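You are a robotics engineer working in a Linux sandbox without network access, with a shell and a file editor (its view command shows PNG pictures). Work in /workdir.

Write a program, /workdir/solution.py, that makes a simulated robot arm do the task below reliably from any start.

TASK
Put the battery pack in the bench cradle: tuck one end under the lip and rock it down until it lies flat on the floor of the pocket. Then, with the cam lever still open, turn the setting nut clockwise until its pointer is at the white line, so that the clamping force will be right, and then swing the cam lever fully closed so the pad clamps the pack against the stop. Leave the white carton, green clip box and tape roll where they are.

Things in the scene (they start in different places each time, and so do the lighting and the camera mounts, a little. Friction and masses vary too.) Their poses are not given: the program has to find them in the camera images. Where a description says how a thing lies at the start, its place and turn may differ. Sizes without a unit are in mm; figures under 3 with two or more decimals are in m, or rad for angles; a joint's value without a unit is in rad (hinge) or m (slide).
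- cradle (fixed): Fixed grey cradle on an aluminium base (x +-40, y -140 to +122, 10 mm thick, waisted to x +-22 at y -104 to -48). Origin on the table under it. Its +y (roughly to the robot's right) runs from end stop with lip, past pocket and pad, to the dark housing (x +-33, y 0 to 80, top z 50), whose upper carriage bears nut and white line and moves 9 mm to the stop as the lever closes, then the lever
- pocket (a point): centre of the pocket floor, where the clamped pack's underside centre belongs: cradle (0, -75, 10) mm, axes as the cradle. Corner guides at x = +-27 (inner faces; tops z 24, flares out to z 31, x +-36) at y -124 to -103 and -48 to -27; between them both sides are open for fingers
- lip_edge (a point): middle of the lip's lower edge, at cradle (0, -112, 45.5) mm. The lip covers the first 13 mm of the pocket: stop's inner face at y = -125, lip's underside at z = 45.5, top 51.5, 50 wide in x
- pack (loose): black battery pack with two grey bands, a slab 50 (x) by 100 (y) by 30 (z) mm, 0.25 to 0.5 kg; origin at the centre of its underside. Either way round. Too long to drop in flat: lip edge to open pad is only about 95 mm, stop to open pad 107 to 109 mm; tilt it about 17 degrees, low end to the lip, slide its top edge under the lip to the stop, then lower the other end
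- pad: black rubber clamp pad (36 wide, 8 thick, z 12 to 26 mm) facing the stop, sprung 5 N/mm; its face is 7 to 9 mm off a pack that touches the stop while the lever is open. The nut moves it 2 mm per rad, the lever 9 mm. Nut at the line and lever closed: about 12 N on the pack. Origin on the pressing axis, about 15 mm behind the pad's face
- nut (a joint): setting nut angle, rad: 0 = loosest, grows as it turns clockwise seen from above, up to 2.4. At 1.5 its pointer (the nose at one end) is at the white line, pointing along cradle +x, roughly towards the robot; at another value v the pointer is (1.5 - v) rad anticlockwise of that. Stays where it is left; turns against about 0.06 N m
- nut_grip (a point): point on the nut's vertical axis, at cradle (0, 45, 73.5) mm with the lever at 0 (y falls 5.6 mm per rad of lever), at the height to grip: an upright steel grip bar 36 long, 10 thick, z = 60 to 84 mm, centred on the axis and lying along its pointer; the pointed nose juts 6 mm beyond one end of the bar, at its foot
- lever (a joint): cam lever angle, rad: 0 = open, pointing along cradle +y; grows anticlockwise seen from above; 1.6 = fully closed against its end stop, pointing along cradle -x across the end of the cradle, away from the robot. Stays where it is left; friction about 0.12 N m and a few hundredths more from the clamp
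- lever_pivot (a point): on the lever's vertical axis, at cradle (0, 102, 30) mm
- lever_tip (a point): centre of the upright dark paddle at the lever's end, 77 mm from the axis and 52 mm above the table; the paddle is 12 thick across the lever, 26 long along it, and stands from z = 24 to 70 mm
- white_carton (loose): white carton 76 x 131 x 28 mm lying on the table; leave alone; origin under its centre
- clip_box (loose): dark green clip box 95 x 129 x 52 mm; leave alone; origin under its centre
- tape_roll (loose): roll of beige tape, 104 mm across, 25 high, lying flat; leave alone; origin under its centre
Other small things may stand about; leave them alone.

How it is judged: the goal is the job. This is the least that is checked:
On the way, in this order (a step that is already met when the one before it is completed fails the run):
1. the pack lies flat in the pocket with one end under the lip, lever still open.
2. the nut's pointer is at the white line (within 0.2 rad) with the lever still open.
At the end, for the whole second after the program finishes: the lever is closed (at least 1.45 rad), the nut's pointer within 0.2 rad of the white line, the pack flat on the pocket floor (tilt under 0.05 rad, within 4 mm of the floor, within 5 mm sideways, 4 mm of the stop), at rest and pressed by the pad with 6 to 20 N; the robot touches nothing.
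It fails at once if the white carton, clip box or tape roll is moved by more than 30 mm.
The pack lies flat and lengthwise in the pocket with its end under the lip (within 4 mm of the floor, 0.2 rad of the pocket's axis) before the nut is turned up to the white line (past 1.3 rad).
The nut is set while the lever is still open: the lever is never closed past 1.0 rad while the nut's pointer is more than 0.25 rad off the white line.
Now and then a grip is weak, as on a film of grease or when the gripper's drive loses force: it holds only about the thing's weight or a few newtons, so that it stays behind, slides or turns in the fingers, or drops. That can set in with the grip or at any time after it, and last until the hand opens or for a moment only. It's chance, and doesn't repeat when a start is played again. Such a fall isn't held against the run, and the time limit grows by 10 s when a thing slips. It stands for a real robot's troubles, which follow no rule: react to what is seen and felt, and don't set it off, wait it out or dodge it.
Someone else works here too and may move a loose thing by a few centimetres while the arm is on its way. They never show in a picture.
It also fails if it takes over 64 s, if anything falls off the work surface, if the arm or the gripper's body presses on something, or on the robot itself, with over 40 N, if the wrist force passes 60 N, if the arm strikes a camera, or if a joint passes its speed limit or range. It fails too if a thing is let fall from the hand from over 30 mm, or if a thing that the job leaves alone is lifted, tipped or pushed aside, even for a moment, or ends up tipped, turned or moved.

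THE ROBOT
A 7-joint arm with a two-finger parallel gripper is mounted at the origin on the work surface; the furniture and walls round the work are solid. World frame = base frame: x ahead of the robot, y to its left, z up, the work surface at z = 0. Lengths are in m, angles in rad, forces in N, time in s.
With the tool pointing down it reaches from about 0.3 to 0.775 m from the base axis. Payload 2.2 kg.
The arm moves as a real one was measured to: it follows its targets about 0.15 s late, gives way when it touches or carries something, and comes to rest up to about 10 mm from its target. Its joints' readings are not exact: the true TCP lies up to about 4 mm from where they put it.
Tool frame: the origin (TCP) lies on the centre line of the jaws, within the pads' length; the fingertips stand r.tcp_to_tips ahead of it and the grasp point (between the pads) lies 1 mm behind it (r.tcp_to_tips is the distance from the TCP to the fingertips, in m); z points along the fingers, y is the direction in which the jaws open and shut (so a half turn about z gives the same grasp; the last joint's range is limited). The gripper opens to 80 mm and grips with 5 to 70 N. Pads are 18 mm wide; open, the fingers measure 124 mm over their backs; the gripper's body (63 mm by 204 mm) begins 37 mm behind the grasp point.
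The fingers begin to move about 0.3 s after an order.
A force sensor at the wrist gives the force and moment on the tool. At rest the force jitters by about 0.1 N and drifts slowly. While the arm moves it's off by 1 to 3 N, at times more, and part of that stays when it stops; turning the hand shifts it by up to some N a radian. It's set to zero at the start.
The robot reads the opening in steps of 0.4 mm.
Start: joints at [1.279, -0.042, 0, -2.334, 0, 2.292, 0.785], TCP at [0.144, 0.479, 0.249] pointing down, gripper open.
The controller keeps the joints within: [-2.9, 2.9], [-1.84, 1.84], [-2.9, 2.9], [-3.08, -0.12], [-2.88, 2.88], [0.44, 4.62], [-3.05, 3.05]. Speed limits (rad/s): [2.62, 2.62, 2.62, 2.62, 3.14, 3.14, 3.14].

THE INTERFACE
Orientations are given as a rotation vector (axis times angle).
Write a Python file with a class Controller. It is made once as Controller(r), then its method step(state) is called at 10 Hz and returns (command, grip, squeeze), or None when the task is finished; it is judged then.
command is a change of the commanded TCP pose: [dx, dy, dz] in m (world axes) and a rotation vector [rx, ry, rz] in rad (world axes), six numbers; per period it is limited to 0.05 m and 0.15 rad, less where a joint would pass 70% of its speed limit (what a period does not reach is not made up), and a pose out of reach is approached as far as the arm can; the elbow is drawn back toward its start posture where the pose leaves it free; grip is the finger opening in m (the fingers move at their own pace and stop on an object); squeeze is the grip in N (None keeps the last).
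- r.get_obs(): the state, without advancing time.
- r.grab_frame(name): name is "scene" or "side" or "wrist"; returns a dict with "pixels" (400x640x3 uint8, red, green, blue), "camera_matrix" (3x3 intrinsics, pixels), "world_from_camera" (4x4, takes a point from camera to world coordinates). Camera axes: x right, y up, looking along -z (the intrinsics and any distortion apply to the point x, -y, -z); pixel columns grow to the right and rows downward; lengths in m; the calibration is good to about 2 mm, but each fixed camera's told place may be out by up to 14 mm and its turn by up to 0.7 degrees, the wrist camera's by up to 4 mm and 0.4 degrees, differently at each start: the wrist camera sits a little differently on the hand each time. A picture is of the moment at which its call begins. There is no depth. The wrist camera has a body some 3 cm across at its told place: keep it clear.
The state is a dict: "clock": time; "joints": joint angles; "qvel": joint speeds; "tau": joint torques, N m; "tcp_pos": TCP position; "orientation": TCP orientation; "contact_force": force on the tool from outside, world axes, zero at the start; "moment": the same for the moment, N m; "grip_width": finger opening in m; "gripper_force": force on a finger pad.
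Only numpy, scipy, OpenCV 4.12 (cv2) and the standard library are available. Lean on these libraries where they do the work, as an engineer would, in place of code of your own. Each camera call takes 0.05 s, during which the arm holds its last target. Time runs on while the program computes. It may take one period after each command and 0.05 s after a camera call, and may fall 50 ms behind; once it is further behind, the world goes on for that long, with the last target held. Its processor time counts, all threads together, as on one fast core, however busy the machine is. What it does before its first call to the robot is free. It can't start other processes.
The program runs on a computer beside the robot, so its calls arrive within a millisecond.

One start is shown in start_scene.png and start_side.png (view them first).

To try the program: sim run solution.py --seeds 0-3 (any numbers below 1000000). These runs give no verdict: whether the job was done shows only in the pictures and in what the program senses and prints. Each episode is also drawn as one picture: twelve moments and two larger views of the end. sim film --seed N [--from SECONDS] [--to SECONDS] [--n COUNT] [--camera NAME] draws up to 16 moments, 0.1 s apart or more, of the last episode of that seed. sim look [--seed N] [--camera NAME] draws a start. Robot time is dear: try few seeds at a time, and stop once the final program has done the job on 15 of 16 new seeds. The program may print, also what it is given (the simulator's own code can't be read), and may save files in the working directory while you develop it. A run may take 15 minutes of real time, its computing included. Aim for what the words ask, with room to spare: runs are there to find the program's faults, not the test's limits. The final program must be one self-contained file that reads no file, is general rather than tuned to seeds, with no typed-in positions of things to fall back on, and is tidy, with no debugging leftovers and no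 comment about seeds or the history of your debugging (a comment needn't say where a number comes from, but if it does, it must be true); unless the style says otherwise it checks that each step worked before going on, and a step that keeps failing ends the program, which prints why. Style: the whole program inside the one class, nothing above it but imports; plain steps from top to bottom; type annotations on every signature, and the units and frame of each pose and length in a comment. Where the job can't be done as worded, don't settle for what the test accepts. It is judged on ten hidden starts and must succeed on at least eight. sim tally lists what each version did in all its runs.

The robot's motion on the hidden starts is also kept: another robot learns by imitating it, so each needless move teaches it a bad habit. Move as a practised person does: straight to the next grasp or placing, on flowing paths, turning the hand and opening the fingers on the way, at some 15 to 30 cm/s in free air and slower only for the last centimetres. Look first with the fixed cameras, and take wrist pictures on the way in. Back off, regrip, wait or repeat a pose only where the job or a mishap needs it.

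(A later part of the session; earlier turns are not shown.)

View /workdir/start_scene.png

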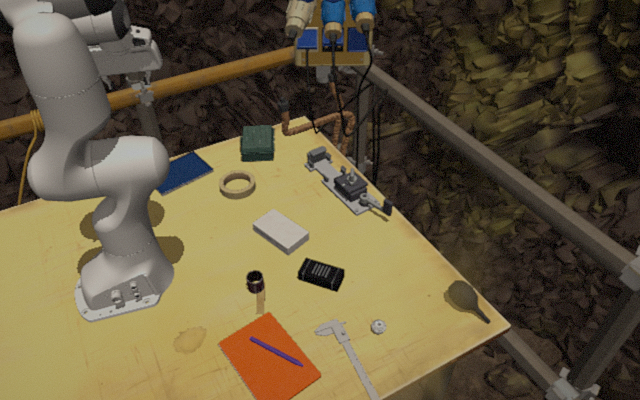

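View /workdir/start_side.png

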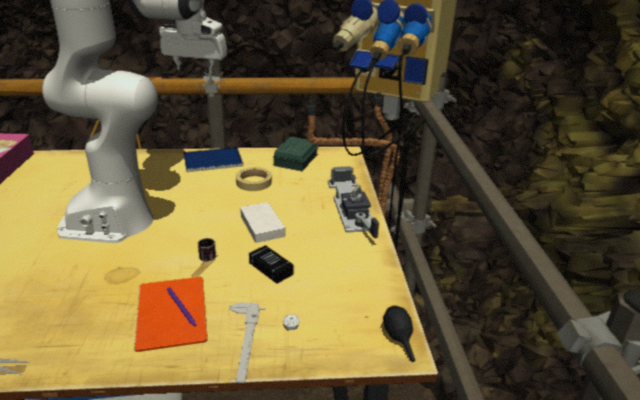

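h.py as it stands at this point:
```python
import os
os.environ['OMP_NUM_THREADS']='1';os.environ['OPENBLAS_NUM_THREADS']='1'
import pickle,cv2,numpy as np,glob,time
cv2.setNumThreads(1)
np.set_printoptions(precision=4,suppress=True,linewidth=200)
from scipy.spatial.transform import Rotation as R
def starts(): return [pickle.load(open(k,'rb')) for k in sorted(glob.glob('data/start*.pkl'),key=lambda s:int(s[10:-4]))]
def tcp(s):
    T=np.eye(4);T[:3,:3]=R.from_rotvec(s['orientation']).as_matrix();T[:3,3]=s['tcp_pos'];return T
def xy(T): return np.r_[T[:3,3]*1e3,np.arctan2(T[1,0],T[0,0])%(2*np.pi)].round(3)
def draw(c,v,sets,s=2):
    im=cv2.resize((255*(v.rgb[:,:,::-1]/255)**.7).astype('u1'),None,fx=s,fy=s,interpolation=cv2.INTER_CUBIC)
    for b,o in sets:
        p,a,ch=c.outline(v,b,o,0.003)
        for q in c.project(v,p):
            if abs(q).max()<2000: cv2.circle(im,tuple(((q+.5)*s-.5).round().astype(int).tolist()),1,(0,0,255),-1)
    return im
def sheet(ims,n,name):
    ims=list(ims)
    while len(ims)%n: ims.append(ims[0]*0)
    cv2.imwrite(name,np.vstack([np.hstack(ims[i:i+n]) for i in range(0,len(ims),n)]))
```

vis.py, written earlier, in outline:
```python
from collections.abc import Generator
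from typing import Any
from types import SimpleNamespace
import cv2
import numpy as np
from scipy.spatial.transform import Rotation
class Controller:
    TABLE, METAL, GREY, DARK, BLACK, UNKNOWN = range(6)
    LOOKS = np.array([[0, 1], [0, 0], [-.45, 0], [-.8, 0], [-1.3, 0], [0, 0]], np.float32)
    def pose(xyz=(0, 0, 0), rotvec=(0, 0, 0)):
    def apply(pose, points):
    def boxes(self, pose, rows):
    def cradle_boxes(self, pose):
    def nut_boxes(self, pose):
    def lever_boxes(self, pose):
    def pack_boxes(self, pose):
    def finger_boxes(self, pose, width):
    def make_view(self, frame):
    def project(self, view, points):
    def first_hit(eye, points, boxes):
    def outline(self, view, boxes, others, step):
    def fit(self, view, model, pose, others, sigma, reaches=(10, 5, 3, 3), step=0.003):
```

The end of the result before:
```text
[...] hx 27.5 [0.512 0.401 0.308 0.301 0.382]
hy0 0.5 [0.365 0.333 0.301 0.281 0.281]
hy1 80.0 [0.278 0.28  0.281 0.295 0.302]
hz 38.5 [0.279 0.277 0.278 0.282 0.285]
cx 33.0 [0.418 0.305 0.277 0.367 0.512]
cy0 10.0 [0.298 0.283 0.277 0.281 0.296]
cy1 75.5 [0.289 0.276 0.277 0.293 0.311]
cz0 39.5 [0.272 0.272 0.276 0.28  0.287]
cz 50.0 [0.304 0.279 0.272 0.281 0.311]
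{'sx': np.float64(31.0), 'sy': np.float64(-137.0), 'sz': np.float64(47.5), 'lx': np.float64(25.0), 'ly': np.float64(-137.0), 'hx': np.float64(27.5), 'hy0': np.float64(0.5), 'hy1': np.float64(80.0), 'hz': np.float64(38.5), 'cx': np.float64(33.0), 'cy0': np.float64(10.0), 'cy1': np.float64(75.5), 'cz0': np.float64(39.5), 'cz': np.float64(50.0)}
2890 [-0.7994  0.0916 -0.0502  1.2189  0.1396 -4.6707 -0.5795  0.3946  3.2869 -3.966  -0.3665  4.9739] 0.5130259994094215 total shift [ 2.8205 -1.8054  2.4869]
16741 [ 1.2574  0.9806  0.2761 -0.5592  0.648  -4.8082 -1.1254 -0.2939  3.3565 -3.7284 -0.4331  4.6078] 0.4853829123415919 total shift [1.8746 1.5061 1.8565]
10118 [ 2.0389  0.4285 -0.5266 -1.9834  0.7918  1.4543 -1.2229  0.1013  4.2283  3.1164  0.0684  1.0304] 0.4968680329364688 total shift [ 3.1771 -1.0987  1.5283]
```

```bash
cd /workdir; cat > t4.py <<'E'
from h import *
from vis import Controller
c=Controller()
def fm(p,width,yo,yb,hx=8.8,zt=8):
    w=width*500;s=c;rows=[]
    for r in [(-hx,hx,w,w+yb,-10,zt,.3,s.BLACK),(-hx,hx,w+yb-.5,w+yo,-10,zt,.3,s.METAL),(-12,10,w-3,w+2,-45,zt+1,0,s.UNKNOWN),(-11,9,w,w+26,-45,-9,0,s.UNKNOWN)]:
        rows+=[r,(r[0],r[1],-r[3],-r[2])+r[4:]]
    return c.boxes(p,rows)
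ims=[]
for yo in(13,13.5,14,14.5):
  print(yo)
  for k in (2890,16741,10118):
    d=pickle.load(open(f'data/p1_{k}.pkl','rb'));o=[]
    for i in (0,3,5,6,7):
        f=d['fr'][i];v=c.make_view(f);T=tcp(f['s']);w=f['s']['grip_width']
        m=lambda p:fm(p,w,yo,9)
        F,q,n=c.fit(v,m,T if i==0 else T@c.pose(o[0]),[],(.004,.004,.004,0,0,0),(24,12,4,3) if i==0 else (5,3,3),.0007)
        o.append((np.linalg.inv(T)@F)[:3,3])
        if yo==14 and i in(0,5): ims.append(draw(c,v,[(m(F),[])],3)[850:,100:1500])
    print((np.array(o)*1e3).round(1).tolist(),q,n)
sheet(ims,1,'pics/a.png')
O=[]
for d in starts():
    f=d['wrist'];v=c.make_view(f);T=tcp(d['s']);m=lambda p:fm(p,.0803,14,9)
    F,q,n=c.fit(v,m,T,[],(.004,.004,.004,0,0,0),(24,12,4,3),.0007);O.append((np.linalg.inv(T)@F)[:3,3]*1e3);print(O[-1].round(1),round(q,2),n)
print(np.mean(O,0),np.std(O,0),np.linalg.norm(O-np.mean(O,0),axis=1))
E
python3 t4.py
```

View /workdir/pics/a.png

```text
13
[[-0.5, 2.8, -5.8], [-1.1, 2.2, -5.4], [0.4, 3.0, -7.0], [-1.5, 2.5, -4.8], [1.4, 3.5, -8.1]] 0.6124031007751938 79
[[-0.3, -1.1, -5.0], [-0.8, -1.8, -4.5], [0.1, -0.9, -5.4], [1.9, -0.8, -7.5], [4.3, 0.1, -10.3]] 0.71875 92
[[-1.2, 1.7, -4.5], [-1.9, 1.1, -3.6], [-0.5, 1.9, -5.5], [0.4, 2.1, -6.4], [2.7, 2.8, -9.1]] 0.640625 82
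13.5
[[-1.3, 2.6, -5.0], [-1.6, 2.4, -5.0], [-0.8, 2.7, -5.7], [-1.5, 2.5, -4.8], [1.1, 3.4, -7.9]] 0.7175572519083969 94
[[-0.8, -1.5, -4.4], [-1.1, -1.7, -4.1], [-0.5, -1.3, -4.8], [0.4, -1.1, -5.7], [2.2, -0.5, -7.9]] 0.8778625954198473 115
[[-2.1, 1.5, -3.6], [-2.4, 1.3, -2.9], [-1.7, 1.6, -4.1], [-1.1, 1.9, -4.7], [0.5, 2.3, -6.5]] 0.8 104
14
[[-1.7, 2.5, -4.5], [-1.8, 2.4, -4.7], [-1.5, 2.5, -5.0], [-1.5, 2.5, -4.8], [0.5, 3.2, -7.1]] 0.7045454545454546 93
[[-1.2, -1.6, -3.9], [-1.3, -1.7, -3.9], [-1.0, -1.6, -4.2], [-1.0, -1.6, -4.2], [0.1, -1.2, -5.4]] 0.9097744360902256 121
[[-2.5, 1.3, -3.0], [-2.6, 1.3, -2.6], [-2.4, 1.4, -3.3], [-2.4, 1.4, -3.1], [-1.8, 1.6, -3.8]] 0.6818181818181818 90
14.5
[[-2.2, 2.4, -4.0], [-2.1, 2.6, -4.4], [-2.0, 2.3, -4.3], [-1.6, 2.5, -4.8], [-0.6, 2.9, -5.8]] 0.696969696969697 92
[[-1.7, -1.7, -3.3], [-1.4, -1.6, -3.7], [-1.4, -1.9, -3.7], [-2.3, -2.1, -2.7], [-2.4, -2.0, -2.5]] 0.7651515151515151 101
[[-3.0, 1.2, -2.6], [-2.8, 1.4, -2.5], [-3.2, 1.1, -2.4], [-3.7, 1.0, -1.6], [-4.1, 1.0, -1.1]] 0.6992481203007519 93
[ 0.9  1.2 -5. ] 0.93 113
[-2.4  1.4 -3.2] 0.92 111
[-1.1 -1.6 -4.1] 0.93 114
[-1.6  2.5 -4.6] 0.92 112
[ 3.1  1.8 -1.4] 0.92 110
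[ 0.7  2.3 -6.2] 0.92 113
[ 0.8  1.2 -0.3] 0.88 107
[ 0.4 -0.1 -4.2] 0.93 112
[-2.1 -1.4 -1.7] 0.93 112
[ 0.4  2.5 -4.2] 0.92 114
[-2.7  1.9 -2.2] 0.92 111
[-0.3 -0.6 -4.3] 0.92 113
[ 2.1  0.8 -5.7] 0.92 111
[ 0.4  2.8 -4.9] 0.92 114
[-1.2  2.  -4.2] 0.93 113
[ 1.6 -2.5 -5.8] 0.9 110
[ 3.2  0.1 -5.6] 0.92 111
[-1.3  0.2 -5.5] 0.91 112
[-0.5 -1.2 -3.6] 0.92 111
[-1.4  1.5 -6.2] 0.91 113
[ 0.9  1.3 -4.8] 0.93 113
[ 1.7  1.  -4. ] 0.93 112
[-1.4  1.5 -2.1] 0.92 113
[ 0.2  1.2 -6.6] 0.92 111
[ 0.014   0.828  -4.1905] [1.5899 1.3993 1.6252] [1.2619 2.6477 2.6467 2.3344 4.2406 2.5709 3.9675 1.0089 3.9612 1.749  3.5429 1.4833 2.5619 2.145  1.6882 4.037  3.5391 1.964  2.1491 2.5545 1.1893 1.6832 2.6158 2.4919]
```

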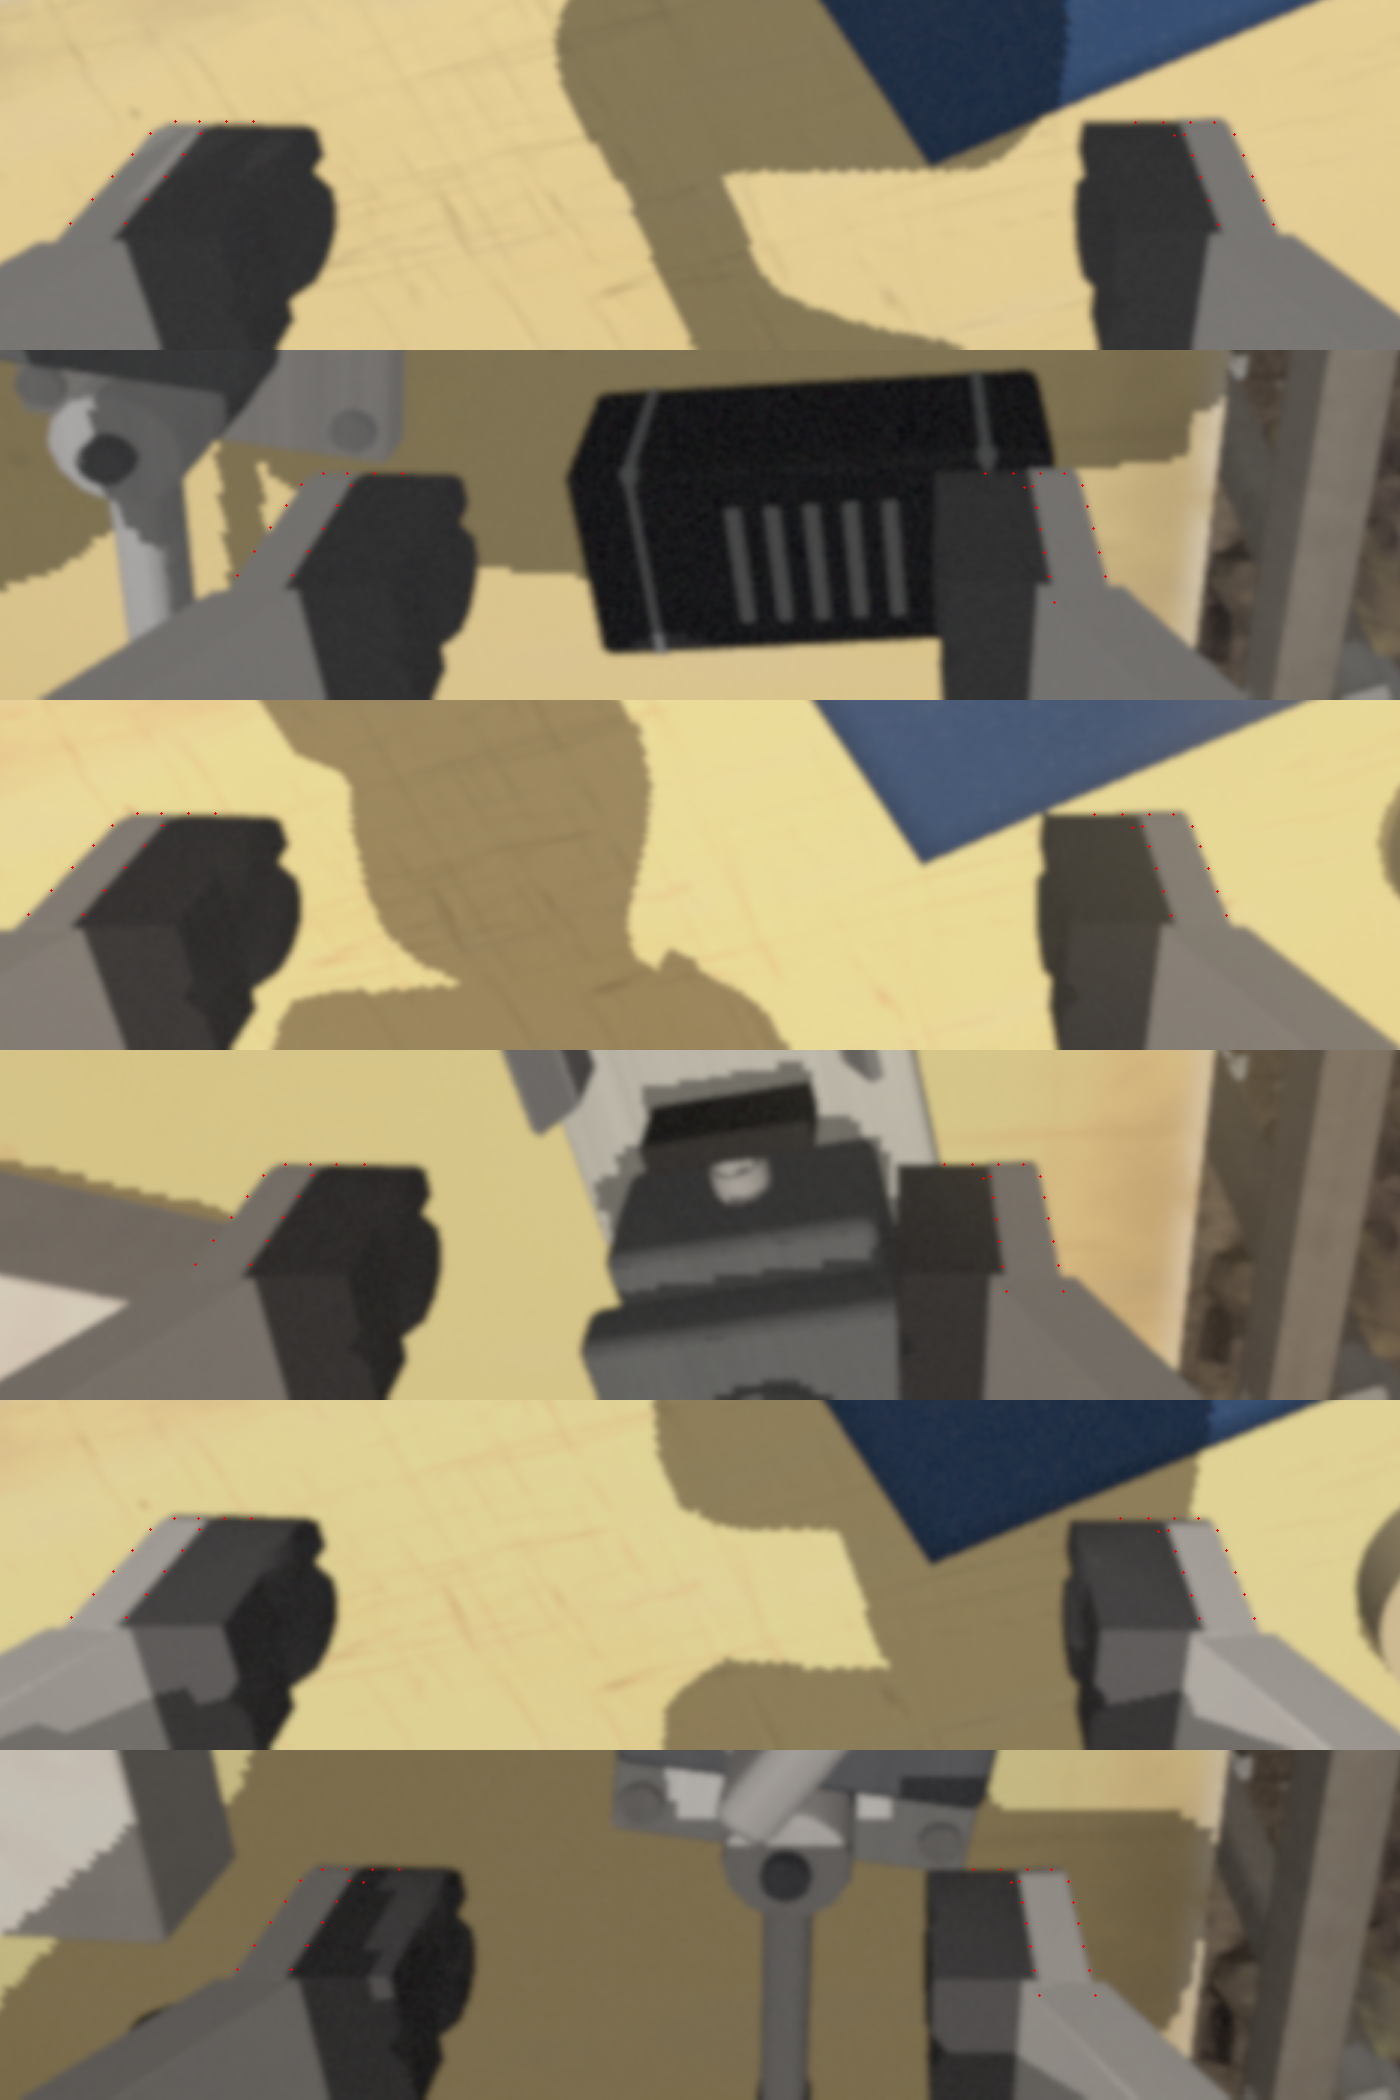

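```bash
cd /workdir; cat > solution.py <<'E'
from collections.abc import Callable, Generator, Sequence
from types import SimpleNamespace
from typing import Any

import cv2
import numpy as np
from scipy.interpolate import BSpline
from scipy.spatial.transform import Rotation


class Controller:
    """Tucks the battery pack into the cradle, sets the nut and closes the lever.

    Lengths are in m, angles in rad, forces in N and times in s, unless marked otherwise.
    A pose is a 4x4 matrix, in the world frame unless its comment names another.
    Things are found by fitting the outlines of box models to the edges in the pictures.
    """

    Pose = np.ndarray
    Box = tuple[np.ndarray, np.ndarray, float, int]  # centre pose, half sizes, edge radius, finish
    Model = Callable[[Pose], list[Box]]
    Route = list[tuple[Pose, float]]  # TCP poses that shape a path, each with a speed in m/s
    Order = tuple[np.ndarray, float, float]  # command, finger opening, squeeze
    Steps = Generator[Order, None, Any]

    # Finishes and how they look (log brightness, yellowness). A MASK box only hides things.
    TABLE, METAL, GREY, DARK, BLACK, MASK = range(6)
    LOOKS = np.array([[0, 1], [0, 0], [-0.45, 0], [-0.8, 0], [-1.3, 0], [0, 0]])
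    # A box's twelve edges, as the direction from its centre to each edge's middle.
    EDGES = np.array([np.roll((0, a, b), k) for k in range(3) for a in (1, -1) for b in (1, -1)])

    # Tool axes in the frame of the thing held: fingers down, jaws along x, camera towards -y.
    HAND = np.array([[0.0, -1, 0, 0], [-1, 0, 0, 0], [0, 0, -1, 0], [0, 0, 0, 1]])
    # Heights of the TCP above the pack's underside (first) or the table (the others).
    PACK_GRIP_Z, NUT_GRIP_Z, LEVER_PUSH_Z, CARRY_Z = 0.021, 0.075, 0.058, 0.118
    # Cradle frame.
    STOP_Y, FLOOR_Z, NUT_Y, PIVOT_Y, PADDLE_RADIUS = -0.125, 0.010, 0.045, 0.102, 0.077
    NUT_SET, LEVER_CLOSED = 1.5, 1.6
    # Finger openings.
    PACK_OPENING, NUT_OPENING = 0.068, 0.036
    # Speeds in m/s, acceleration in m/s^2; on a path one rad of turn counts as TURN_LENGTH m.
    FAST, BRISK, SLOW, ACCELERATION, TURN_LENGTH = 0.30, 0.16, 0.05, 0.7, 0.18
    PERIOD, LAG = 0.1, 0.14

    def __init__(self, r: Any) -> None:
        self.r = r
        self.job = self.do_job()
        self.state: dict[str, Any] = {}
        self.opening, self.squeeze = 0.08, 60.0
        self.aim = self.sent = np.eye(4)  # TCP pose wanted, and TCP pose last commanded
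        self.aims: list[np.ndarray] = []  # recent aims: time, then offset from the start pose
        self.trim = np.zeros(6)  # world shift and turn that make up for the arm's friction and sag
        self.speed = 0.0  # along the path, m/s
        self.free_force = np.zeros(3)  # world force read while nothing is touched
        self.camera_error = np.zeros(3)  # told minus true place of the wrist camera, tool frame
        self.cradle = self.pack = np.eye(4)
        self.cradle_seen = self.pack_seen = self.nut_seen = False  # by the wrist camera
        self.held = np.eye(4)  # pose of the gripped pack, tool frame
        self.nut, self.lever = 0.6, 0.0  # joint angles

    def step(self, state: dict[str, Any]) -> Order | None:
        self.state = state
        try:
            return next(self.job, None)
        except RuntimeError as reason:
            print(f"Stopped: {reason}")
            return None

    # ------------------------------------------------------------------ the job

    def do_job(self) -> Steps:
        self.aim = self.sent = self.tcp()
        self.calibrate_wrist_camera()
        self.survey()

        for _ in range(4):
            if (yield from self.pick_pack()) and (yield from self.insert_pack()):
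                break
            yield from self.recover_pack()
        else:
            raise RuntimeError("the pack could not be seated in the pocket")

        for _ in range(3):
            if (yield from self.set_nut()):
                break
        else:
            raise RuntimeError("the nut could not be turned to the white line")

        for _ in range(3):
            if (yield from self.close_lever()):
                break
        else:
            raise RuntimeError("the lever could not be closed")

    def pick_pack(self) -> Steps:
        """Goes to the pack, following it with the wrist camera, and grips it across its middle."""
        self.opening, self.squeeze = self.PACK_OPENING, 60.0
        self.pack = self.handier_way_round(self.pack)

        def route() -> Controller.Route:
            grasp = self.hand_at(self.pack, (0, 0, self.PACK_GRIP_Z))
            return [(self.raised(grasp, 0.17), self.FAST), (self.raised(grasp, 0.06), self.BRISK),
                    (self.raised(grasp, 0.02), 0.09), (grasp, self.SLOW)]

        def watch() -> bool:
            away = np.linalg.norm(self.tcp()[:3, 3] - self.pack[:3, 3])
            if 0.05 < away < 0.36:
                self.sight_pack(self.look())
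            return False

        yield from self.travel(route, watch)
        yield from self.close_fingers()
        self.held = np.linalg.inv(self.tcp()) @ self.pack
        self.held[1, 3] = 0
        return abs(self.state["grip_width"] - 0.05) < 0.004

    def insert_pack(self) -> Steps:
        """Carries the pack over, slides its low end under the lip, rocks it down and lets go."""
        start = self.aim
        local = self.apply(np.linalg.inv(self.cradle), start[:3, 3])
        side = 0.09 if local[0] > -0.03 else -0.09

        def carry() -> Controller.Route:
            beside = self.hand_at(self.cradle, (side, 0.02, self.CARRY_Z))
            return [(self.raised(start, 0.03), self.BRISK),
                    (self.raised(start, self.CARRY_Z - start[2, 3]), self.FAST), (beside, self.FAST),
                    (self.tucked(0.021, 0.068, 0.33), self.BRISK), (self.tucked(0.021, 0.03, 0.35), 0.08),
                    (self.tucked(0.020, 0.004, 0.35), 0.04)]

        def watch() -> bool:
            view = self.look()
            self.sight_held(view)
            self.sight_cradle(view, self.pack_boxes(view.tcp @ self.held))
            return False

        yield from self.travel(carry, watch)
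        for _ in range(5):
            watch()
            yield from self.hold(1)
        self.free_force = self.state["contact_force"]
        yield from self.travel(lambda: [(self.tucked(0.012, 0.001, 0.31), 0.04), (self.tucked(0.0005, 0.001, 0.26), 0.03),
                                        (self.tucked(0.0005, 0.0005, 0.2), 0.05), (self.tucked(0.0005, -0.0005, 0), 0.04)])
        yield from self.hold(2)
        watch()
        self.pack = self.tcp() @ self.held
        yield from self.open_fingers(self.PACK_OPENING)
        self.free_force = self.state["contact_force"]
        return True

    def recover_pack(self) -> Steps:
        raise RuntimeError("no recovery")
        yield

    def set_nut(self) -> Steps:
        """Grips the nut's bar and turns it until it points at the white line."""
        start = self.aim

        def grip_pose(angle: float) -> np.ndarray:
            return self.hand_at(self.nut_pose(angle), (0, 0, self.NUT_GRIP_Z), -np.pi / 2)

        def route() -> Controller.Route:
            grip = grip_pose(self.nut)
            return [(self.raised(start, 0.03), self.BRISK), (self.raised(start, 0.125 - start[2, 3]), self.FAST),
                    (self.raised(grip, 0.05), self.BRISK), (self.raised(grip, 0.02), 0.08), (grip, self.SLOW)]

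        def watch() -> bool:
            if self.tcp()[2, 3] > 0.07:
                self.opening = self.NUT_OPENING
                view = self.look()
                self.sight_cradle(view, self.pack_boxes(self.pack))
                self.sight_nut(view)
            return False

        yield from self.travel(route, watch)
        self.squeeze = 30.0
        yield from self.close_fingers()
        first = self.nut
        yield from self.travel(lambda: [(grip_pose(a), self.FAST) for a in np.linspace(first, self.NUT_SET, 4)[1:]])
        yield from self.hold(3)
        self.nut = self.NUT_SET
        yield from self.open_fingers(self.NUT_OPENING)
        return True

    def close_lever(self) -> Steps:
        """Pushes the paddle round to its end stop with the side of the shut fingers."""
        start = self.aim

        def push_pose(angle: float, gap: float = 0.0) -> np.ndarray:
            place = (0.015 + gap, self.PADDLE_RADIUS, self.LEVER_PUSH_Z)
            return self.hand_at(self.lever_pose(angle), place, -np.pi / 2)

        def route() -> Controller.Route:
            behind = push_pose(0, 0.012)
            return [(self.raised(start, 0.045), self.BRISK), (self.raised(behind, 0.06), self.FAST), (behind, 0.1),
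                    *((push_pose(a), 0.22) for a in np.linspace(0.1, 1.4, 7)), (push_pose(self.LEVER_CLOSED + 0.03), self.SLOW)]

        def watch() -> bool:
            local = self.apply(np.linalg.inv(self.cradle), self.tcp()[:3, 3])
            if local[1] < 0.09 and local[0] > -0.03 and local[2] > 0.085:
                self.sight_nut(self.look())
            if local[1] > 0.08:
                self.opening = 0.0
            return False

        yield from self.travel(route, watch)
        yield from self.hold(3)
        back = push_pose(self.LEVER_CLOSED, 0.012)
        yield from self.travel(lambda: [(back, self.BRISK), (self.raised(back, 0.06), self.BRISK)])
        self.sight_lever(self.look())
        return True

    # ------------------------------------------------------------------ poses of the task

    def hand_at(self, frame: Pose, place: Sequence[float], turn: float = 0.0) -> Pose:
        """TCP pose pointing down at a place in a frame, turned about that frame's z."""
        return frame @ self.pose(place, (0, 0, turn)) @ self.HAND

    def tucked(self, gap: float, lift: float, tilt: float) -> Pose:
        """TCP pose that holds the pack tilted, its low end gap off the stop and lift off the floor."""
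        heel = self.pose((0, self.STOP_Y + gap + 0.03 * np.sin(tilt), self.FLOOR_Z + lift), (tilt, 0, 0))
        return self.cradle @ heel @ self.pose((0, 0.05, 0)) @ np.linalg.inv(self.held)

    def nut_pose(self, angle: float) -> Pose:
        """Frame on the table under the nut's axis, with x along the pointer."""
        return self.cradle @ self.pose((0, self.NUT_Y - 0.0056 * self.lever, 0), (0, 0, self.NUT_SET - angle))

    def lever_pose(self, angle: float) -> Pose:
        """Frame on the table under the lever's axis, with y along the lever."""
        return self.cradle @ self.pose((0, self.PIVOT_Y, 0), (0, 0, angle))

    def handier_way_round(self, pack: Pose) -> Pose:
        """The pack's pose or its half turn, whichever keeps the last joint further from its limits."""
        camera_side = -pack[:2, 1]
        bearing = np.arctan2(pack[1, 3], pack[0, 3]) + 1.7
        return pack if camera_side @ (np.cos(bearing), np.sin(bearing)) > 0 else pack @ self.pose(turn=(0, 0, np.pi))

    # ------------------------------------------------------------------ moving

    def travel(self, route: Callable[[], Route], watch: Callable[[], bool] = lambda: False) -> Steps:
        """Follows a spline shaped by the route, which may shift on the way as more is seen.

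        Returns True at the route's end, or False as soon as watch() asks to break off.
        """
        start, weights = self.aim, np.array([1, 1, 1] + [self.TURN_LENGTH] * 3)
        grid, done, corners, clock = np.linspace(0, 1, 200), 0.0, None, self.state["clock"] - self.PERIOD
        while done < 1:
            if watch():
                return False
            now = self.r.get_obs()["clock"]
            span, clock = np.clip(now - clock, self.PERIOD, 0.16), now
            legs = route()
            wanted = np.array([[*self.offset(pose, start), speed] for pose, speed in [(start, legs[0][1])] + legs])
            corners = wanted if corners is None else corners + np.clip(wanted - corners, -0.12 * span / np.r_[weights, 1], 0.12 * span / np.r_[weights, 1])
            degree = min(2, len(legs))
            knots = np.r_[[0] * degree, np.linspace(0, 1, len(corners) - degree + 1), [1] * degree]
            curve = BSpline(knots, corners, degree)
            points = curve(grid)
            length = np.r_[0, np.cumsum(np.linalg.norm(np.diff(points[:, :6]) if False else np.diff(points[:, :6], axis=0) * weights, axis=1) + 1e-9)]
            here = np.interp(done, grid, length)
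            points[-1, 6] = 0.02
            ahead = length >= here
            braking = np.maximum(length[ahead] - here - self.speed * span / 2, 0)
            allowed = np.sqrt(points[ahead, 6] ** 2 + 2 * self.ACCELERATION * braking).min()
            self.speed = min(allowed, self.speed + self.ACCELERATION * span)
            done = np.interp(here + self.speed * span, length, grid)
            yield self.order(self.shifted(start, curve(done)[:6]))
        self.speed = 0.0
        return True

    def hold(self, periods: int) -> Steps:
        self.speed = 0.0
        for _ in range(periods):
            yield self.order(self.aim)

    def close_fingers(self) -> Steps:
        """Shuts the fingers and waits until they press on something or meet."""
        self.opening = 0.0
        yield from self.hold(4)
        for _ in range(10):
            width = self.state["grip_width"]
            yield from self.hold(1)
            if width - self.state["grip_width"] < 0.001:
                break

    def open_fingers(self, opening: float) -> Steps:
        """Opens the fingers and waits until they are clear of what they held."""
        self.opening, clear = opening, min(self.state["grip_width"] + 0.004, opening - 0.001)
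        for _ in range(10):
            yield from self.hold(1)
            if self.state["grip_width"] > clear:
                break

    def order(self, aim: Pose) -> Order:
        """One period's command. The trim removes the arm's lasting error but yields to contact."""
        if not self.aims:
            self.origin = self.aim
            self.aims.append(np.r_[self.state["clock"], np.zeros(6)])
        past = np.array(self.aims[-8:])
        error = np.zeros(6)
        due = [np.interp(self.state["clock"] - self.LAG, past[:, 0], column) for column in past[:, 1:].T]
        error = self.offset(self.shifted(self.origin, np.array(due)), self.tcp())
        force = self.state["contact_force"] - self.free_force
        pressing = force * max(0, 1 - 4.0 / (np.linalg.norm(force) + 1e-9))
        error[:3] += pressing / 2000
        error[3:] *= not pressing.any()
        limits = np.array([0.012] * 3 + [0.06] * 3)
        self.trim = np.clip(self.trim + 0.3 * error / (1 + (self.speed / 0.1) ** 2), -limits, limits)

        command = self.offset(self.shifted(aim, self.trim), self.sent)
        command /= max(1, np.linalg.norm(command[:3]) / 0.05, np.linalg.norm(command[3:]) / 0.15)
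        self.aim, self.sent = aim, self.shifted(self.sent, command)
        now = self.r.get_obs()["clock"]
        self.aims += [np.r_[now, self.aims[-1][1:]], np.r_[now + self.PERIOD - 1e-4, self.offset(aim, self.origin)]]
        return command, self.opening, self.squeeze

    # ------------------------------------------------------------------ finding things

    def calibrate_wrist_camera(self) -> None:
        """Finds where the camera really sits on the hand, from the open fingertips in its picture."""
        view = self.look()
        seen, share, _ = self.fit(view, lambda tcp: self.fingertip_boxes(tcp, view.opening), view.tcp, [],
                                  (0.004, 0.004, 0.004, 0, 0, 0), (24, 12, 4, 3), 0.0007)
        if share > 0.6:
            self.camera_error = (np.linalg.inv(view.tcp) @ seen)[:3, 3]

    def survey(self) -> None:
        """Finds the cradle and the pack within the arm's reach, with a fixed camera."""
        loose = (0.02, 0.02, 0, 0, 0, 0.2)
        for camera in ("scene", "side"):
            view = self.look(camera)
            cradle = self.search(view, self.cradle_boxes, self.pose((0.52, 0, 0), (0, 0, np.pi)), [],
                                 np.linspace(-0.6, 0.6, 11), (0.22, 0.26), 0.004)
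            self.cradle, cradle_share, _ = self.fit(view, self.cradle_boxes, cradle, [], loose, (3, 2))
            pack = self.search(view, self.pack_boxes, self.pose((0.5, -0.1, 0)), [],
                               np.arange(16) * np.pi / 16, (0.24, 0.42), 0.004)
            self.pack, pack_share, _ = self.fit(view, self.pack_boxes, pack, [], loose, (3, 2))
            if cradle_share > 0.55 and pack_share > 0.85:
                return
        raise RuntimeError("the fixed cameras do not show both the cradle and the pack")

    def sight_pack(self, view: SimpleNamespace) -> bool:
        """Updates the pose of the pack lying on the table, and looks round for it if it has moved."""
        others = self.finger_boxes(view.tcp, view.opening) + self.fixture_boxes()
        if not self.in_picture(view, self.apply(self.pack, (0, -0.02, 0.03))):
            return False
        sigma = (0.01, 0.01, 0.0015, 0, 0, 0.1)
        pack, share, count = self.fit(view, self.pack_boxes, self.pack, others, sigma)
        if share < 0.8 or not self.pack_seen:
            pack = self.search(view, self.pack_boxes, self.pack, [], np.linspace(-0.45, 0.45, 7), (0.07, 0.07), 0.003)
            pack, share, count = self.fit(view, self.pack_boxes, pack, others, sigma)
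        if share < 0.7 or count < 30:
            return False
        self.pack, self.pack_seen = pack, True
        return True

    def sight_held(self, view: SimpleNamespace) -> bool:
        """Updates the pose of the pack in the hand."""
        pack, share, count = self.fit(view, self.pack_boxes, view.tcp @ self.held, self.finger_boxes(view.tcp, view.opening),
                                      (0.001, 0.003, 0.003, 0.05, 0.004, 0.01), step=0.002)
        if share < 0.6:
            return False
        self.held = np.linalg.inv(view.tcp) @ pack
        return True

    def sight_cradle(self, view: SimpleNamespace, pack: list[Box]) -> bool:
        """Updates the cradle's pose."""
        others = self.finger_boxes(view.tcp, view.opening) + pack + self.nut_boxes(self.nut_pose(self.nut))
        cradle, sigma = self.cradle, (0.002, 0.002, 0.002, 0, 0, 0.01)
        if not self.cradle_seen:
            cradle = self.search(view, self.cradle_boxes, cradle, others, [0], (0.045, 0.045), 0.003)
            sigma = (0.01, 0.01, 0.002, 0, 0, 0.05)
        cradle, share, count = self.fit(view, self.cradle_boxes, cradle, others, sigma, step=0.004)
        if share < 0.6 or count < (30 if self.cradle_seen else 80):
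            return False
        self.cradle, self.cradle_seen = cradle, True
        return True

    def sight_nut(self, view: SimpleNamespace) -> bool:
        """Updates the nut's angle."""
        others = self.finger_boxes(view.tcp, view.opening) + self.cradle_boxes(self.cradle)
        if not self.in_picture(view, self.apply(self.nut_pose(0), (0, 0, 0.084))):
            return False
        nut = self.search(view, self.nut_boxes, self.nut_pose(0), others, -np.linspace(0, 2.4, 13), (0.002, 0.002), 0.002)
        nut, share, count = self.fit(view, self.nut_boxes, nut, others, (0.001, 0.001, 0, 0, 0, 0.2), (6, 4, 3), 0.0015)
        if share < 0.55 or count < 20:
            return False
        self.nut, self.nut_seen = self.NUT_SET - self.offset(nut, self.cradle)[5], True
        return True

    def sight_lever(self, view: SimpleNamespace) -> bool:
        """Updates the lever's angle."""
        others = self.finger_boxes(view.tcp, view.opening) + self.cradle_boxes(self.cradle)
        lever = self.search(view, self.lever_boxes, self.lever_pose(0), others, np.linspace(1.0, 1.65, 14), (0.002, 0.002), 0.002)
        lever, share, count = self.fit(view, self.lever_boxes, lever, others, (0.0005, 0.0005, 0, 0, 0, 0.1), step=0.002)
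        if share < 0.5 or count < 20:
            return False
        self.lever = self.offset(lever, self.cradle)[5]
        return True

    # ------------------------------------------------------------------ models

    def boxes(self, frame: Pose, rows: Sequence[Sequence[float]]) -> list[Box]:
        """Boxes from rows of x, y and z limits in the frame (mm), edge radius (mm) and finish."""
        table = np.array(rows, float)
        low, high = table[:, 0:6:2] / 1000, table[:, 1:6:2] / 1000
        centres = np.tile(frame, (len(table), 1, 1))
        centres[:, :3, 3] = self.apply(frame, (low + high) / 2)
        return list(zip(centres, (high - low) / 2, table[:, 6] / 1000, table[:, 7].astype(int)))

    def cradle_boxes(self, frame: Pose) -> list[Box]:
        slide = 5.6 * self.lever
        return self.boxes(frame, [
            (-40, 40, -140, -104, 0, 10, 1, self.METAL),  # base
            (-22, 22, -106, -46, 0, 10, 1, self.METAL),
            (-40, 40, -48, 122, 0, 10, 1, self.METAL),
            (-31, 31, -137, -125, 9, 47.5, 1.5, self.GREY),  # stop
            (-25, 25, -137, -112, 45.5, 51.5, 1.5, self.GREY),  # lip
            (-27.5, 27.5, 0.5, 80, 9, 39, 2, self.DARK),  # housing
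            (-33, 33, 10 - slide, 76 - slide, 39, 50, 2, self.DARK),  # carriage
            (27, 36, -124, -103, 9, 31, 0, self.MASK),  # guides
            (-36, -27, -124, -103, 9, 31, 0, self.MASK),
            (27, 36, -48, -27, 9, 31, 0, self.MASK),
            (-36, -27, -48, -27, 9, 31, 0, self.MASK),
            (-18, 18, -19, 0, 12, 26, 0, self.MASK),  # pad
            (-13, 13, 89, 115, 9, 40, 0, self.MASK)])  # lever's hub

    def nut_boxes(self, frame: Pose) -> list[Box]:
        return self.boxes(frame, [(-18, 18, -5, 5, 58, 84, 2.5, self.METAL), (-12, 12, -12, 12, 50, 60, 0, self.MASK)])

    def lever_boxes(self, frame: Pose) -> list[Box]:
        return self.boxes(frame, [(-5, 5, 12, 66, 25, 35, 4, self.GREY), (-6, 6, 64, 90, 24, 70, 3, self.DARK)])

    def fixture_boxes(self) -> list[Box]:
        return (self.cradle_boxes(self.cradle) + self.nut_boxes(self.nut_pose(self.nut))
                + self.lever_boxes(self.lever_pose(self.lever)))

    def pack_boxes(self, frame: Pose) -> list[Box]:
        return self.boxes(frame, [(-25, 25, -50, 50, 0, 30, 2, self.BLACK)])

    def finger_boxes(self, tcp: Pose, opening: float) -> list[Box]:
        """What the fingers hide from the wrist camera."""
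        y = opening * 500
        return self.boxes(tcp, [(-10, 10, y - 1, y + 16, -10, 8, 0, self.MASK), (-10, 10, -y - 16, 1 - y, -10, 8, 0, self.MASK),
                                (-12, 12, y - 1, y + 26, -45, -9, 0, self.MASK), (-12, 12, -y - 26, 1 - y, -45, -9, 0, self.MASK)])

    def fingertip_boxes(self, tcp: Pose, opening: float) -> list[Box]:
        """Each fingertip as it shows in the picture: rubber, metal back, and masks on the uneven parts."""
        y = opening * 500
        rows = [(-8, 8, y, y + 9, -12, 6.2, 0.3, self.BLACK), (-8, 8, y + 8.5, y + 14, -12, 6.2, 0.3, self.METAL),
                (-12, 9, y - 3, y + 2, -45, 7, 0, self.MASK), (-11, 8.2, y, y + 26, -45, -11, 0, self.MASK)]
        return self.boxes(tcp, rows + [(*row[:2], -row[3], -row[2], *row[4:]) for row in rows])

    # ------------------------------------------------------------------ fitting models to pictures

    def look(self, camera: str = "wrist") -> SimpleNamespace:
        """A picture with its camera pose (x right, y down, z ahead) and the hand's pose at that moment."""
        state = self.r.get_obs()
        frame = self.r.grab_frame(camera)
        rgb = cv2.GaussianBlur(frame["pixels"].astype(np.float32), (5, 5), 0.7)
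        red, green, blue = cv2.split(rgb)
        bright = cv2.max(red, green) + 12
        looks = cv2.merge([cv2.log(bright) / 1.5, np.clip((cv2.min(red, green) - blue) / bright / 0.35, 0, 1)])
        tcp, pose = self.pose(state["tcp_pos"], state["orientation"]), frame["world_from_camera"] @ np.diag([1, -1, -1, 1])
        if camera == "wrist":
            pose[:3, 3] -= tcp[:3, :3] @ self.camera_error
        return SimpleNamespace(rgb=rgb, looks=looks, matrix=frame["camera_matrix"], pose=pose, tcp=tcp, opening=state["grip_width"])

    def project(self, view: SimpleNamespace, points: np.ndarray) -> np.ndarray:
        """Pixels of world points."""
        rays = (points - view.pose[:3, 3]) @ view.pose[:3, :3] @ view.matrix.T
        return rays[..., :2] / np.maximum(rays[..., 2:], 1e-3)

    def in_picture(self, view: SimpleNamespace, points: np.ndarray) -> np.ndarray:
        pixels = self.project(view, points)
        return ((pixels > 3) & (pixels < np.array(view.rgb.shape[1::-1]) - 4)).all(-1)

    def first_hit(self, eye: np.ndarray, points: np.ndarray, boxes: list[Box]) -> tuple[np.ndarray, np.ndarray]:
        """The first box on the ray to each world point (-1: none), and its distance over the point's."""
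        frames, half, radius, _ = map(np.array, zip(*boxes))
        axes = frames[:, :3, :3].transpose(2, 0, 1)
        start = (axes * (eye - frames[:, :3, 3])).sum(2, keepdims=True)
        slowness = 1 / (axes @ (points - eye).T + 1e-12)
        middle, spread = -start * slowness, (half.T - 0.3 * radius)[..., None] * np.abs(slowness)
        near, far = (middle - spread).max(0), (middle + spread).min(0)
        near[(near > far) | (far < 0)] = np.inf
        return np.where(np.isfinite(near.min(0)), near.argmin(0), -1), near.min(0)

    def outline(self, view: SimpleNamespace, boxes: list[Box], others: list[Box],
                step: float) -> tuple[np.ndarray, np.ndarray, np.ndarray]:
        """World points on the boxes' unhidden outline, its outward normals in the picture, and the change of look across it."""
        eye = view.pose[:3, 3]
        frames, half, radius, finish = map(np.array, zip(*boxes))
        core = half - radius[:, None]
        local_eye = np.einsum("bij,bi->bj", frames[:, :3, :3], eye - frames[:, :3, 3])
        one_face_shows = (self.EDGES * local_eye[:, None] > core[:, None]).sum(2) == 1
        box, edge = np.nonzero(one_face_shows & (finish != self.MASK)[:, None])
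        counts = (2 * core[box, edge // 4] / step).astype(int) + 1
        spread = np.concatenate([(2 * np.arange(n) + 1) / n - 1 for n in counts])
        box, edge = np.repeat(box, counts), np.repeat(edge, counts)
        along = np.eye(3)[edge // 4]
        points = (self.EDGES[edge] + along * spread[:, None]) * core[box]
        out = np.cross(along, local_eye[box] - points)
        out *= (np.sign((out * self.EDGES[edge]).sum(1)) / np.linalg.norm(out, axis=1))[:, None]
        points, out, along = (np.einsum("nij,nj->ni", frames[box, :3, :3], v) for v in (points, out, along))
        points += frames[box, :3, 3] + radius[box, None] * out

        finishes = np.array([b[3] for b in boxes + others] + [self.TABLE])
        inside, _ = self.first_hit(eye, points - 0.0015 * out, boxes + others)
        outside, depth = self.first_hit(eye, points + 0.0015 * out, boxes + others)
        change = self.LOOKS[finishes[outside]] - self.LOOKS[finish[box]]
        keep = (inside == box) & (depth > 0.97) & (finishes[outside] != self.MASK) & change.any(1)
        points, out, along, change = points[keep], out[keep], along[keep], change[keep]

        pixels = self.project(view, points)
        normals = (self.project(view, points + 1e-4 * along) - pixels)[:, ::-1] * (1, -1)
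        normals *= np.sign(((self.project(view, points + 1e-4 * out) - pixels) * normals).sum(1))[:, None]
        return points, *(v / (np.linalg.norm(v, axis=1, keepdims=True) + 1e-12) for v in (normals, change))

    def search(self, view: SimpleNamespace, model: Model, guess: Pose, others: list[Box],
               turns: Sequence[float], span: tuple[float, float], cell: float) -> Pose:
        """The best match among turns about z and shifts of up to span in world x and y, on a grid of cell m."""
        eye, boxes = view.pose[:3, 3], model(guess)
        radius = max(np.linalg.norm(b[0][:2, 3] - guess[:2, 3]) + np.linalg.norm(b[1]) for b in boxes)
        border, reach = int((radius + 0.05) / cell), np.rint(np.array(span) / cell).astype(int)
        level = boxes[0][0][2, 3] + 0.01
        focal = (eye[2] - level) / cell
        centre = reach + border - (guess[:2, 3] - eye[:2]) * (1, -1) / cell
        plan = SimpleNamespace(pose=self.pose(eye, (np.pi, 0, 0)),
                               matrix=np.array([[focal, 0, centre[0]], [0, focal, centre[1]], [0, 0, 1]]))
        warp = plan.matrix @ plan.pose[:3, :3].T @ view.pose[:3, :3] @ np.linalg.inv(view.matrix)
        looks = cv2.warpPerspective(view.looks, warp, tuple(2 * (reach + border) + 1), borderMode=cv2.BORDER_REPLICATE)
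        looks = cv2.GaussianBlur(looks, (0, 0), 1.0)
        slopes = np.array([*cv2.split(cv2.Sobel(looks, -1, 1, 0)), *cv2.split(cv2.Sobel(looks, -1, 0, 1))])
        slopes /= np.sqrt((slopes ** 2).sum(0) + 0.4)
        shifts = np.lib.stride_tricks.sliding_window_view(slopes, tuple(2 * reach[::-1] + 1), (1, 2))

        best_score, best = -np.inf, guess
        for turn in turns:
            pose = self.shifted(guess, (0, 0, 0, 0, 0, turn))
            points, normals, change = self.outline(plan, model(pose), others, min(3 * cell, radius / 8))
            cells = np.clip(np.rint(self.project(plan, points)).astype(int) - reach, 0, 2 * border)
            weights = (normals[:, :, None] * change[:, None]).reshape(-1, 4).astype(np.float32) / (len(points) + 5)
            score = np.zeros(shifts.shape[3:], np.float32)
            for (u, v), weight in zip(cells, weights):
                score += np.einsum("c,cij->ij", weight, shifts[:, v, u])
            _, top, _, (u, v) = cv2.minMaxLoc(score)
            if top > best_score:
                best_score, best = top, self.raised(pose, 0)
                best[:2, 3] += (u - reach[0]) * cell, (reach[1] - v) * cell
        return best

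    def fit(self, view: SimpleNamespace, model: Model, guess: Pose, others: list[Box], sigma: Sequence[float],
            reaches: Sequence[int] = (10, 5, 3), step: float = 0.003) -> tuple[Pose, float, int]:
        """Pulls a model's outline onto the picture's edges, looking reaches[i] pixels to each side in round i.

        sigma is the doubt in the guess: shifts and turns in the model's own frame.
        Returns the pose, and the share and number of outline points that found their edge.
        """
        pose, total, scales = guess, np.zeros(6), np.array(sigma, float)
        for reach in reaches:
            points, normals, change = self.outline(view, model(pose), others, step)
            seen = self.in_picture(view, points)
            if seen.sum() < 12:
                return guess, 0.0, 0
            points, normals, change = points[seen], normals[seen], change[seen]
            pixels = self.project(view, points)
            gaps, trust = self.find_edges(view, pixels, normals, change, reach)
            local = self.apply(np.linalg.inv(pose), points)
            nudged = np.array([self.apply(pose @ self.pose(d[:3], d[3:]), local) for d in 1e-5 * np.eye(6)])
            jacobian = ((self.project(view, nudged) - pixels) * normals).sum(2).T * 1e5 * scales
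            move = np.zeros(6)
            for tolerance in np.geomspace(reach, max(reach / 5, 0.8), 5):
                weighted = jacobian.T * trust / (1 + ((gaps - jacobian @ move) / tolerance) ** 2) ** 2 / 6
                move = np.linalg.solve(weighted @ jacobian + np.eye(6), weighted @ gaps - total)
            total += move
            pose = guess @ self.pose(*np.split(total * scales, 2))
        found = (trust > 0.3) & (np.abs(gaps - jacobian @ move) < 1.5)
        return pose, found.mean(), int(found.sum())

    def find_edges(self, view: SimpleNamespace, pixels: np.ndarray, normals: np.ndarray, change: np.ndarray,
                   reach: int) -> tuple[np.ndarray, np.ndarray]:
        """Distance in pixels along each normal to the edge that shows the expected change, and its clarity (0 to 1)."""
        offsets = np.arange(-reach - 2, reach + 2.01, 0.5)
        lines = (pixels[:, None] + normals[:, None] * offsets[:, None]).astype(np.float32)
        looks, rgb = (cv2.remap(image, lines, None, cv2.INTER_LINEAR, borderMode=cv2.BORDER_REPLICATE)
                      for image in (view.looks, view.rgb))
        profile = (looks * change[:, None]).sum(2)
        rise = profile[:, 8:] - profile[:, :-8]
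        best = (np.minimum(rise, 1) * (1 - 0.4 * (offsets[4:-4] / reach) ** 2)).argmax(1)[:, None]
        steepness = (np.diff(rgb, axis=1) ** 2).sum(2) * (np.diff(profile, axis=1) > 0) + 1e-9
        window = best + np.arange(8)
        gaps = np.average(offsets[window] + 0.25, 1, np.take_along_axis(steepness, window, 1))
        return gaps, np.clip((np.take_along_axis(rise, best, 1)[:, 0] - 0.12) / 0.25, 0, 1)

    # ------------------------------------------------------------------ pose arithmetic

    def tcp(self) -> Pose:
        return self.pose(self.state["tcp_pos"], self.state["orientation"])

    def pose(self, place: Sequence[float] = (0, 0, 0), turn: Sequence[float] = (0, 0, 0)) -> Pose:
        """Pose from a position and a rotation vector."""
        pose = np.eye(4)
        pose[:3, :3], pose[:3, 3] = cv2.Rodrigues(np.array(turn, float))[0], place
        return pose

    def apply(self, pose: Pose, points: Sequence[float] | np.ndarray) -> np.ndarray:
        return np.asarray(points) @ pose[:3, :3].T + pose[:3, 3]

    def offset(self, pose: Pose, base: Pose) -> np.ndarray:
        """Shift and rotation vector, in world axes, that take base to pose."""
        return np.r_[pose[:3, 3] - base[:3, 3], Rotation.from_matrix(pose[:3, :3] @ base[:3, :3].T).as_rotvec()]

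    def shifted(self, base: Pose, offset: Sequence[float] | np.ndarray) -> Pose:
        """base moved by a shift and a rotation vector in world axes."""
        pose = self.pose(base[:3, 3] + offset[:3], offset[3:])
        pose[:3, :3] = pose[:3, :3] @ base[:3, :3]
        return pose

    def raised(self, pose: Pose, height: float) -> Pose:
        return self.shifted(pose, (0, 0, height, 0, 0, 0))
E
cat > devtail.py <<'E'


import pickle, time, traceback, inspect, os
_Base = Controller
class _Rec:
    def __init__(s, r, frames): s.r=r; s.frames=frames; s.tcp_to_tips=r.tcp_to_tips
    def get_obs(s): return s.r.get_obs()
    def grab_frame(s, n):
        st=s.r.get_obs(); f=s.r.grab_frame(n); s.frames.append(dict(f, s=st, name=n, fits=[])); return f
class Controller(_Base):
    def __init__(self, r):
        self.frames=[]; self.log=[]; self.notes=[]
        super().__init__(_Rec(r,self.frames))
    def fit(self, view, model, guess, others, *a, **k):
        out=super().fit(view,model,guess,others,*a,**k)
        import sys; self.frames[-1]['campose']=view.pose
        self.frames[-1]['fits'].append(dict(who=sys._getframe(1).f_code.co_name,guess=guess,out=out,boxes=model(out[0]),others=others))
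        return out
    def step(self, s):
        t=time.process_time()
        try: o=super().step(s)
        except Exception: traceback.print_exc(); print(traceback.format_exc()); o=None
        g=self.job; names=[]
        while g is not None and getattr(g,'gi_frame',None) is not None: names.append(g.gi_code.co_name); g=g.gi_yieldfrom
        self.log.append(dict(s=s,aim=self.aim,trim=self.trim.copy(),ph='/'.join(names[1:]),cpu=time.process_time()-t,cradle=self.cradle,pack=self.pack,held=self.held.copy(),nut=self.nut,lever=self.lever,op=self.opening,ff=self.free_force,v=self.speed))
        if o is None or s['clock']>62:
            key=int(abs([f for f in self.frames if f['name']=='scene'][0]['world_from_camera'][0,3])*1e6)
            ph=[];[ph.append((l['ph'].split('/')[0],round(l['s']['clock'],1))) for l in self.log if not ph or ph[-1][0]!=l['ph'].split('/')[0]]
            print('key',key,ph,'nut %.2f lever %.2f'%(self.nut,self.lever))
            pickle.dump(dict(log=self.log,fr=self.frames,ce=self.camera_error),open(f'data/run_{key}.pkl','wb'))
            return None
        return o
E
cat > go.sh <<'E'
cd /workdir; cat solution.py devtail.py > dev.py; sim run dev.py --seeds $1
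E
cat > an.py <<'E'
from h import *
import sys
from solution import Controller
c=Controller(None)
d=pickle.load(open(f'data/run_{sys.argv[1]}.pkl','rb'));t0,t1=map(float,sys.argv[2:4])
np.set_printoptions(precision=1,suppress=True,linewidth=250)
def f(a,n=1): return '['+' '.join(f'{x:{5+n}.{n}f}' for x in a)+']'
def rel(P,B): 
    M=np.linalg.inv(B)@P;return np.r_[M[:3,3],R.from_matrix(M[:3,:3]).as_rotvec()]*1e3
L=d['log'];ev=[]
for i,l in enumerate(L):
    s=l['s'];C=l['cradle'];T=tcp(s);e=c.offset(T,L[max(i-1,0)]['aim'])*1e3;Rc=C[:3,:3]
    ev.append((s['clock'],f"{l['ph'][:22]:22s} tcp{f((np.linalg.inv(C)@T)[:3,3]*1e3)} e{f(e[:3]@Rc)}{f(e[3:]@Rc,0)} trim{f(l['trim'][:3]@Rc*1e3)} F{f(s['contact_force']@Rc)} w{s['grip_width']*1e3:.1f} g{s['gripper_force']:.0f} v{l['v']:.2f} cpu{l['cpu']:.3f}"+(f" pk{f(rel(T@l['held'],C@c.pose((0,-.075,.01))))}" if 'insert' in l['ph'] else '')))
for fr in d['fr']:
    for q in fr['fits']:
        P=q['out'][0];x=rel(P,tcp(fr['s'])@c.HAND) if 'held' in q['who'] else np.r_[xy(P)[:3],xy(P)[3]*1e3,P[2,:2]*1e3]
        ev.append((fr['s']['clock']+.001,f"      {q['who']} {f(x)} {q['out'][1]:.2f} {q['out'][2]}"))
for t,s in sorted(ev,key=lambda e:e[0]):
    if t0<=t<=t1 and (len(sys.argv)<5 or sys.argv[4] in s): print(f'{t:5.2f}',s)
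E
cat > pv.py <<'E'
from h import *
import sys
from types import SimpleNamespace as N
from solution import Controller
c=Controller(None)
d=pickle.load(open(f'data/run_{sys.argv[1]}.pkl','rb'));t0,t1=map(float,sys.argv[2:4]);n=int(sys.argv[4]) if len(sys.argv)>4 else 12
F=[f for f in d['fr'] if t0<=f['s']['clock']<=t1];F=[F[i] for i in sorted(set(np.linspace(0,len(F)-1,n).round().astype(int)))];ims=[]
for f in F:
    im=(255*(f['pixels'][:,:,::-1]/255)**.7).astype('u1').copy();txt='%.2f'%f['s']['clock']
    for q in {q['who']:q for q in f['fits']}.values():
        v=N(pose=f['campose'],matrix=f['camera_matrix']);p,_,_=c.outline(v,q['boxes'],q['others'],.003)
        for u in c.project(v,p):
            if abs(u).max()<2000: cv2.circle(im,tuple(u.round().astype(int).tolist()),1,(0,0,255) if 'cradle' in q['who'] else (0,255,0),-1)
        txt+=' %s %.2f/%d'%(q['who'][-6:],q['out'][1],q['out'][2])
    cv2.putText(im,txt,(5,18),0,.55,(255,255,255),2);ims.append(im)
sheet(ims,3,'pics/a.png')
E
bash go.sh 1
```

```text
seed 1: ran (7.1 s)
  peaks (forces smoothed over 0.04 s; joint_speed as a share of its limit): {'wrist_N': 23.17, 'joint_speed': 0.51}
  printed:
    Stopped: no recovery
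    key 16741 [('pick_pack', 0.0), ('', 5.8)] nut 0.60 lever 0.00
seed 1 drawn, picture: /workdir/pics/film_28_1.png
1 run
```

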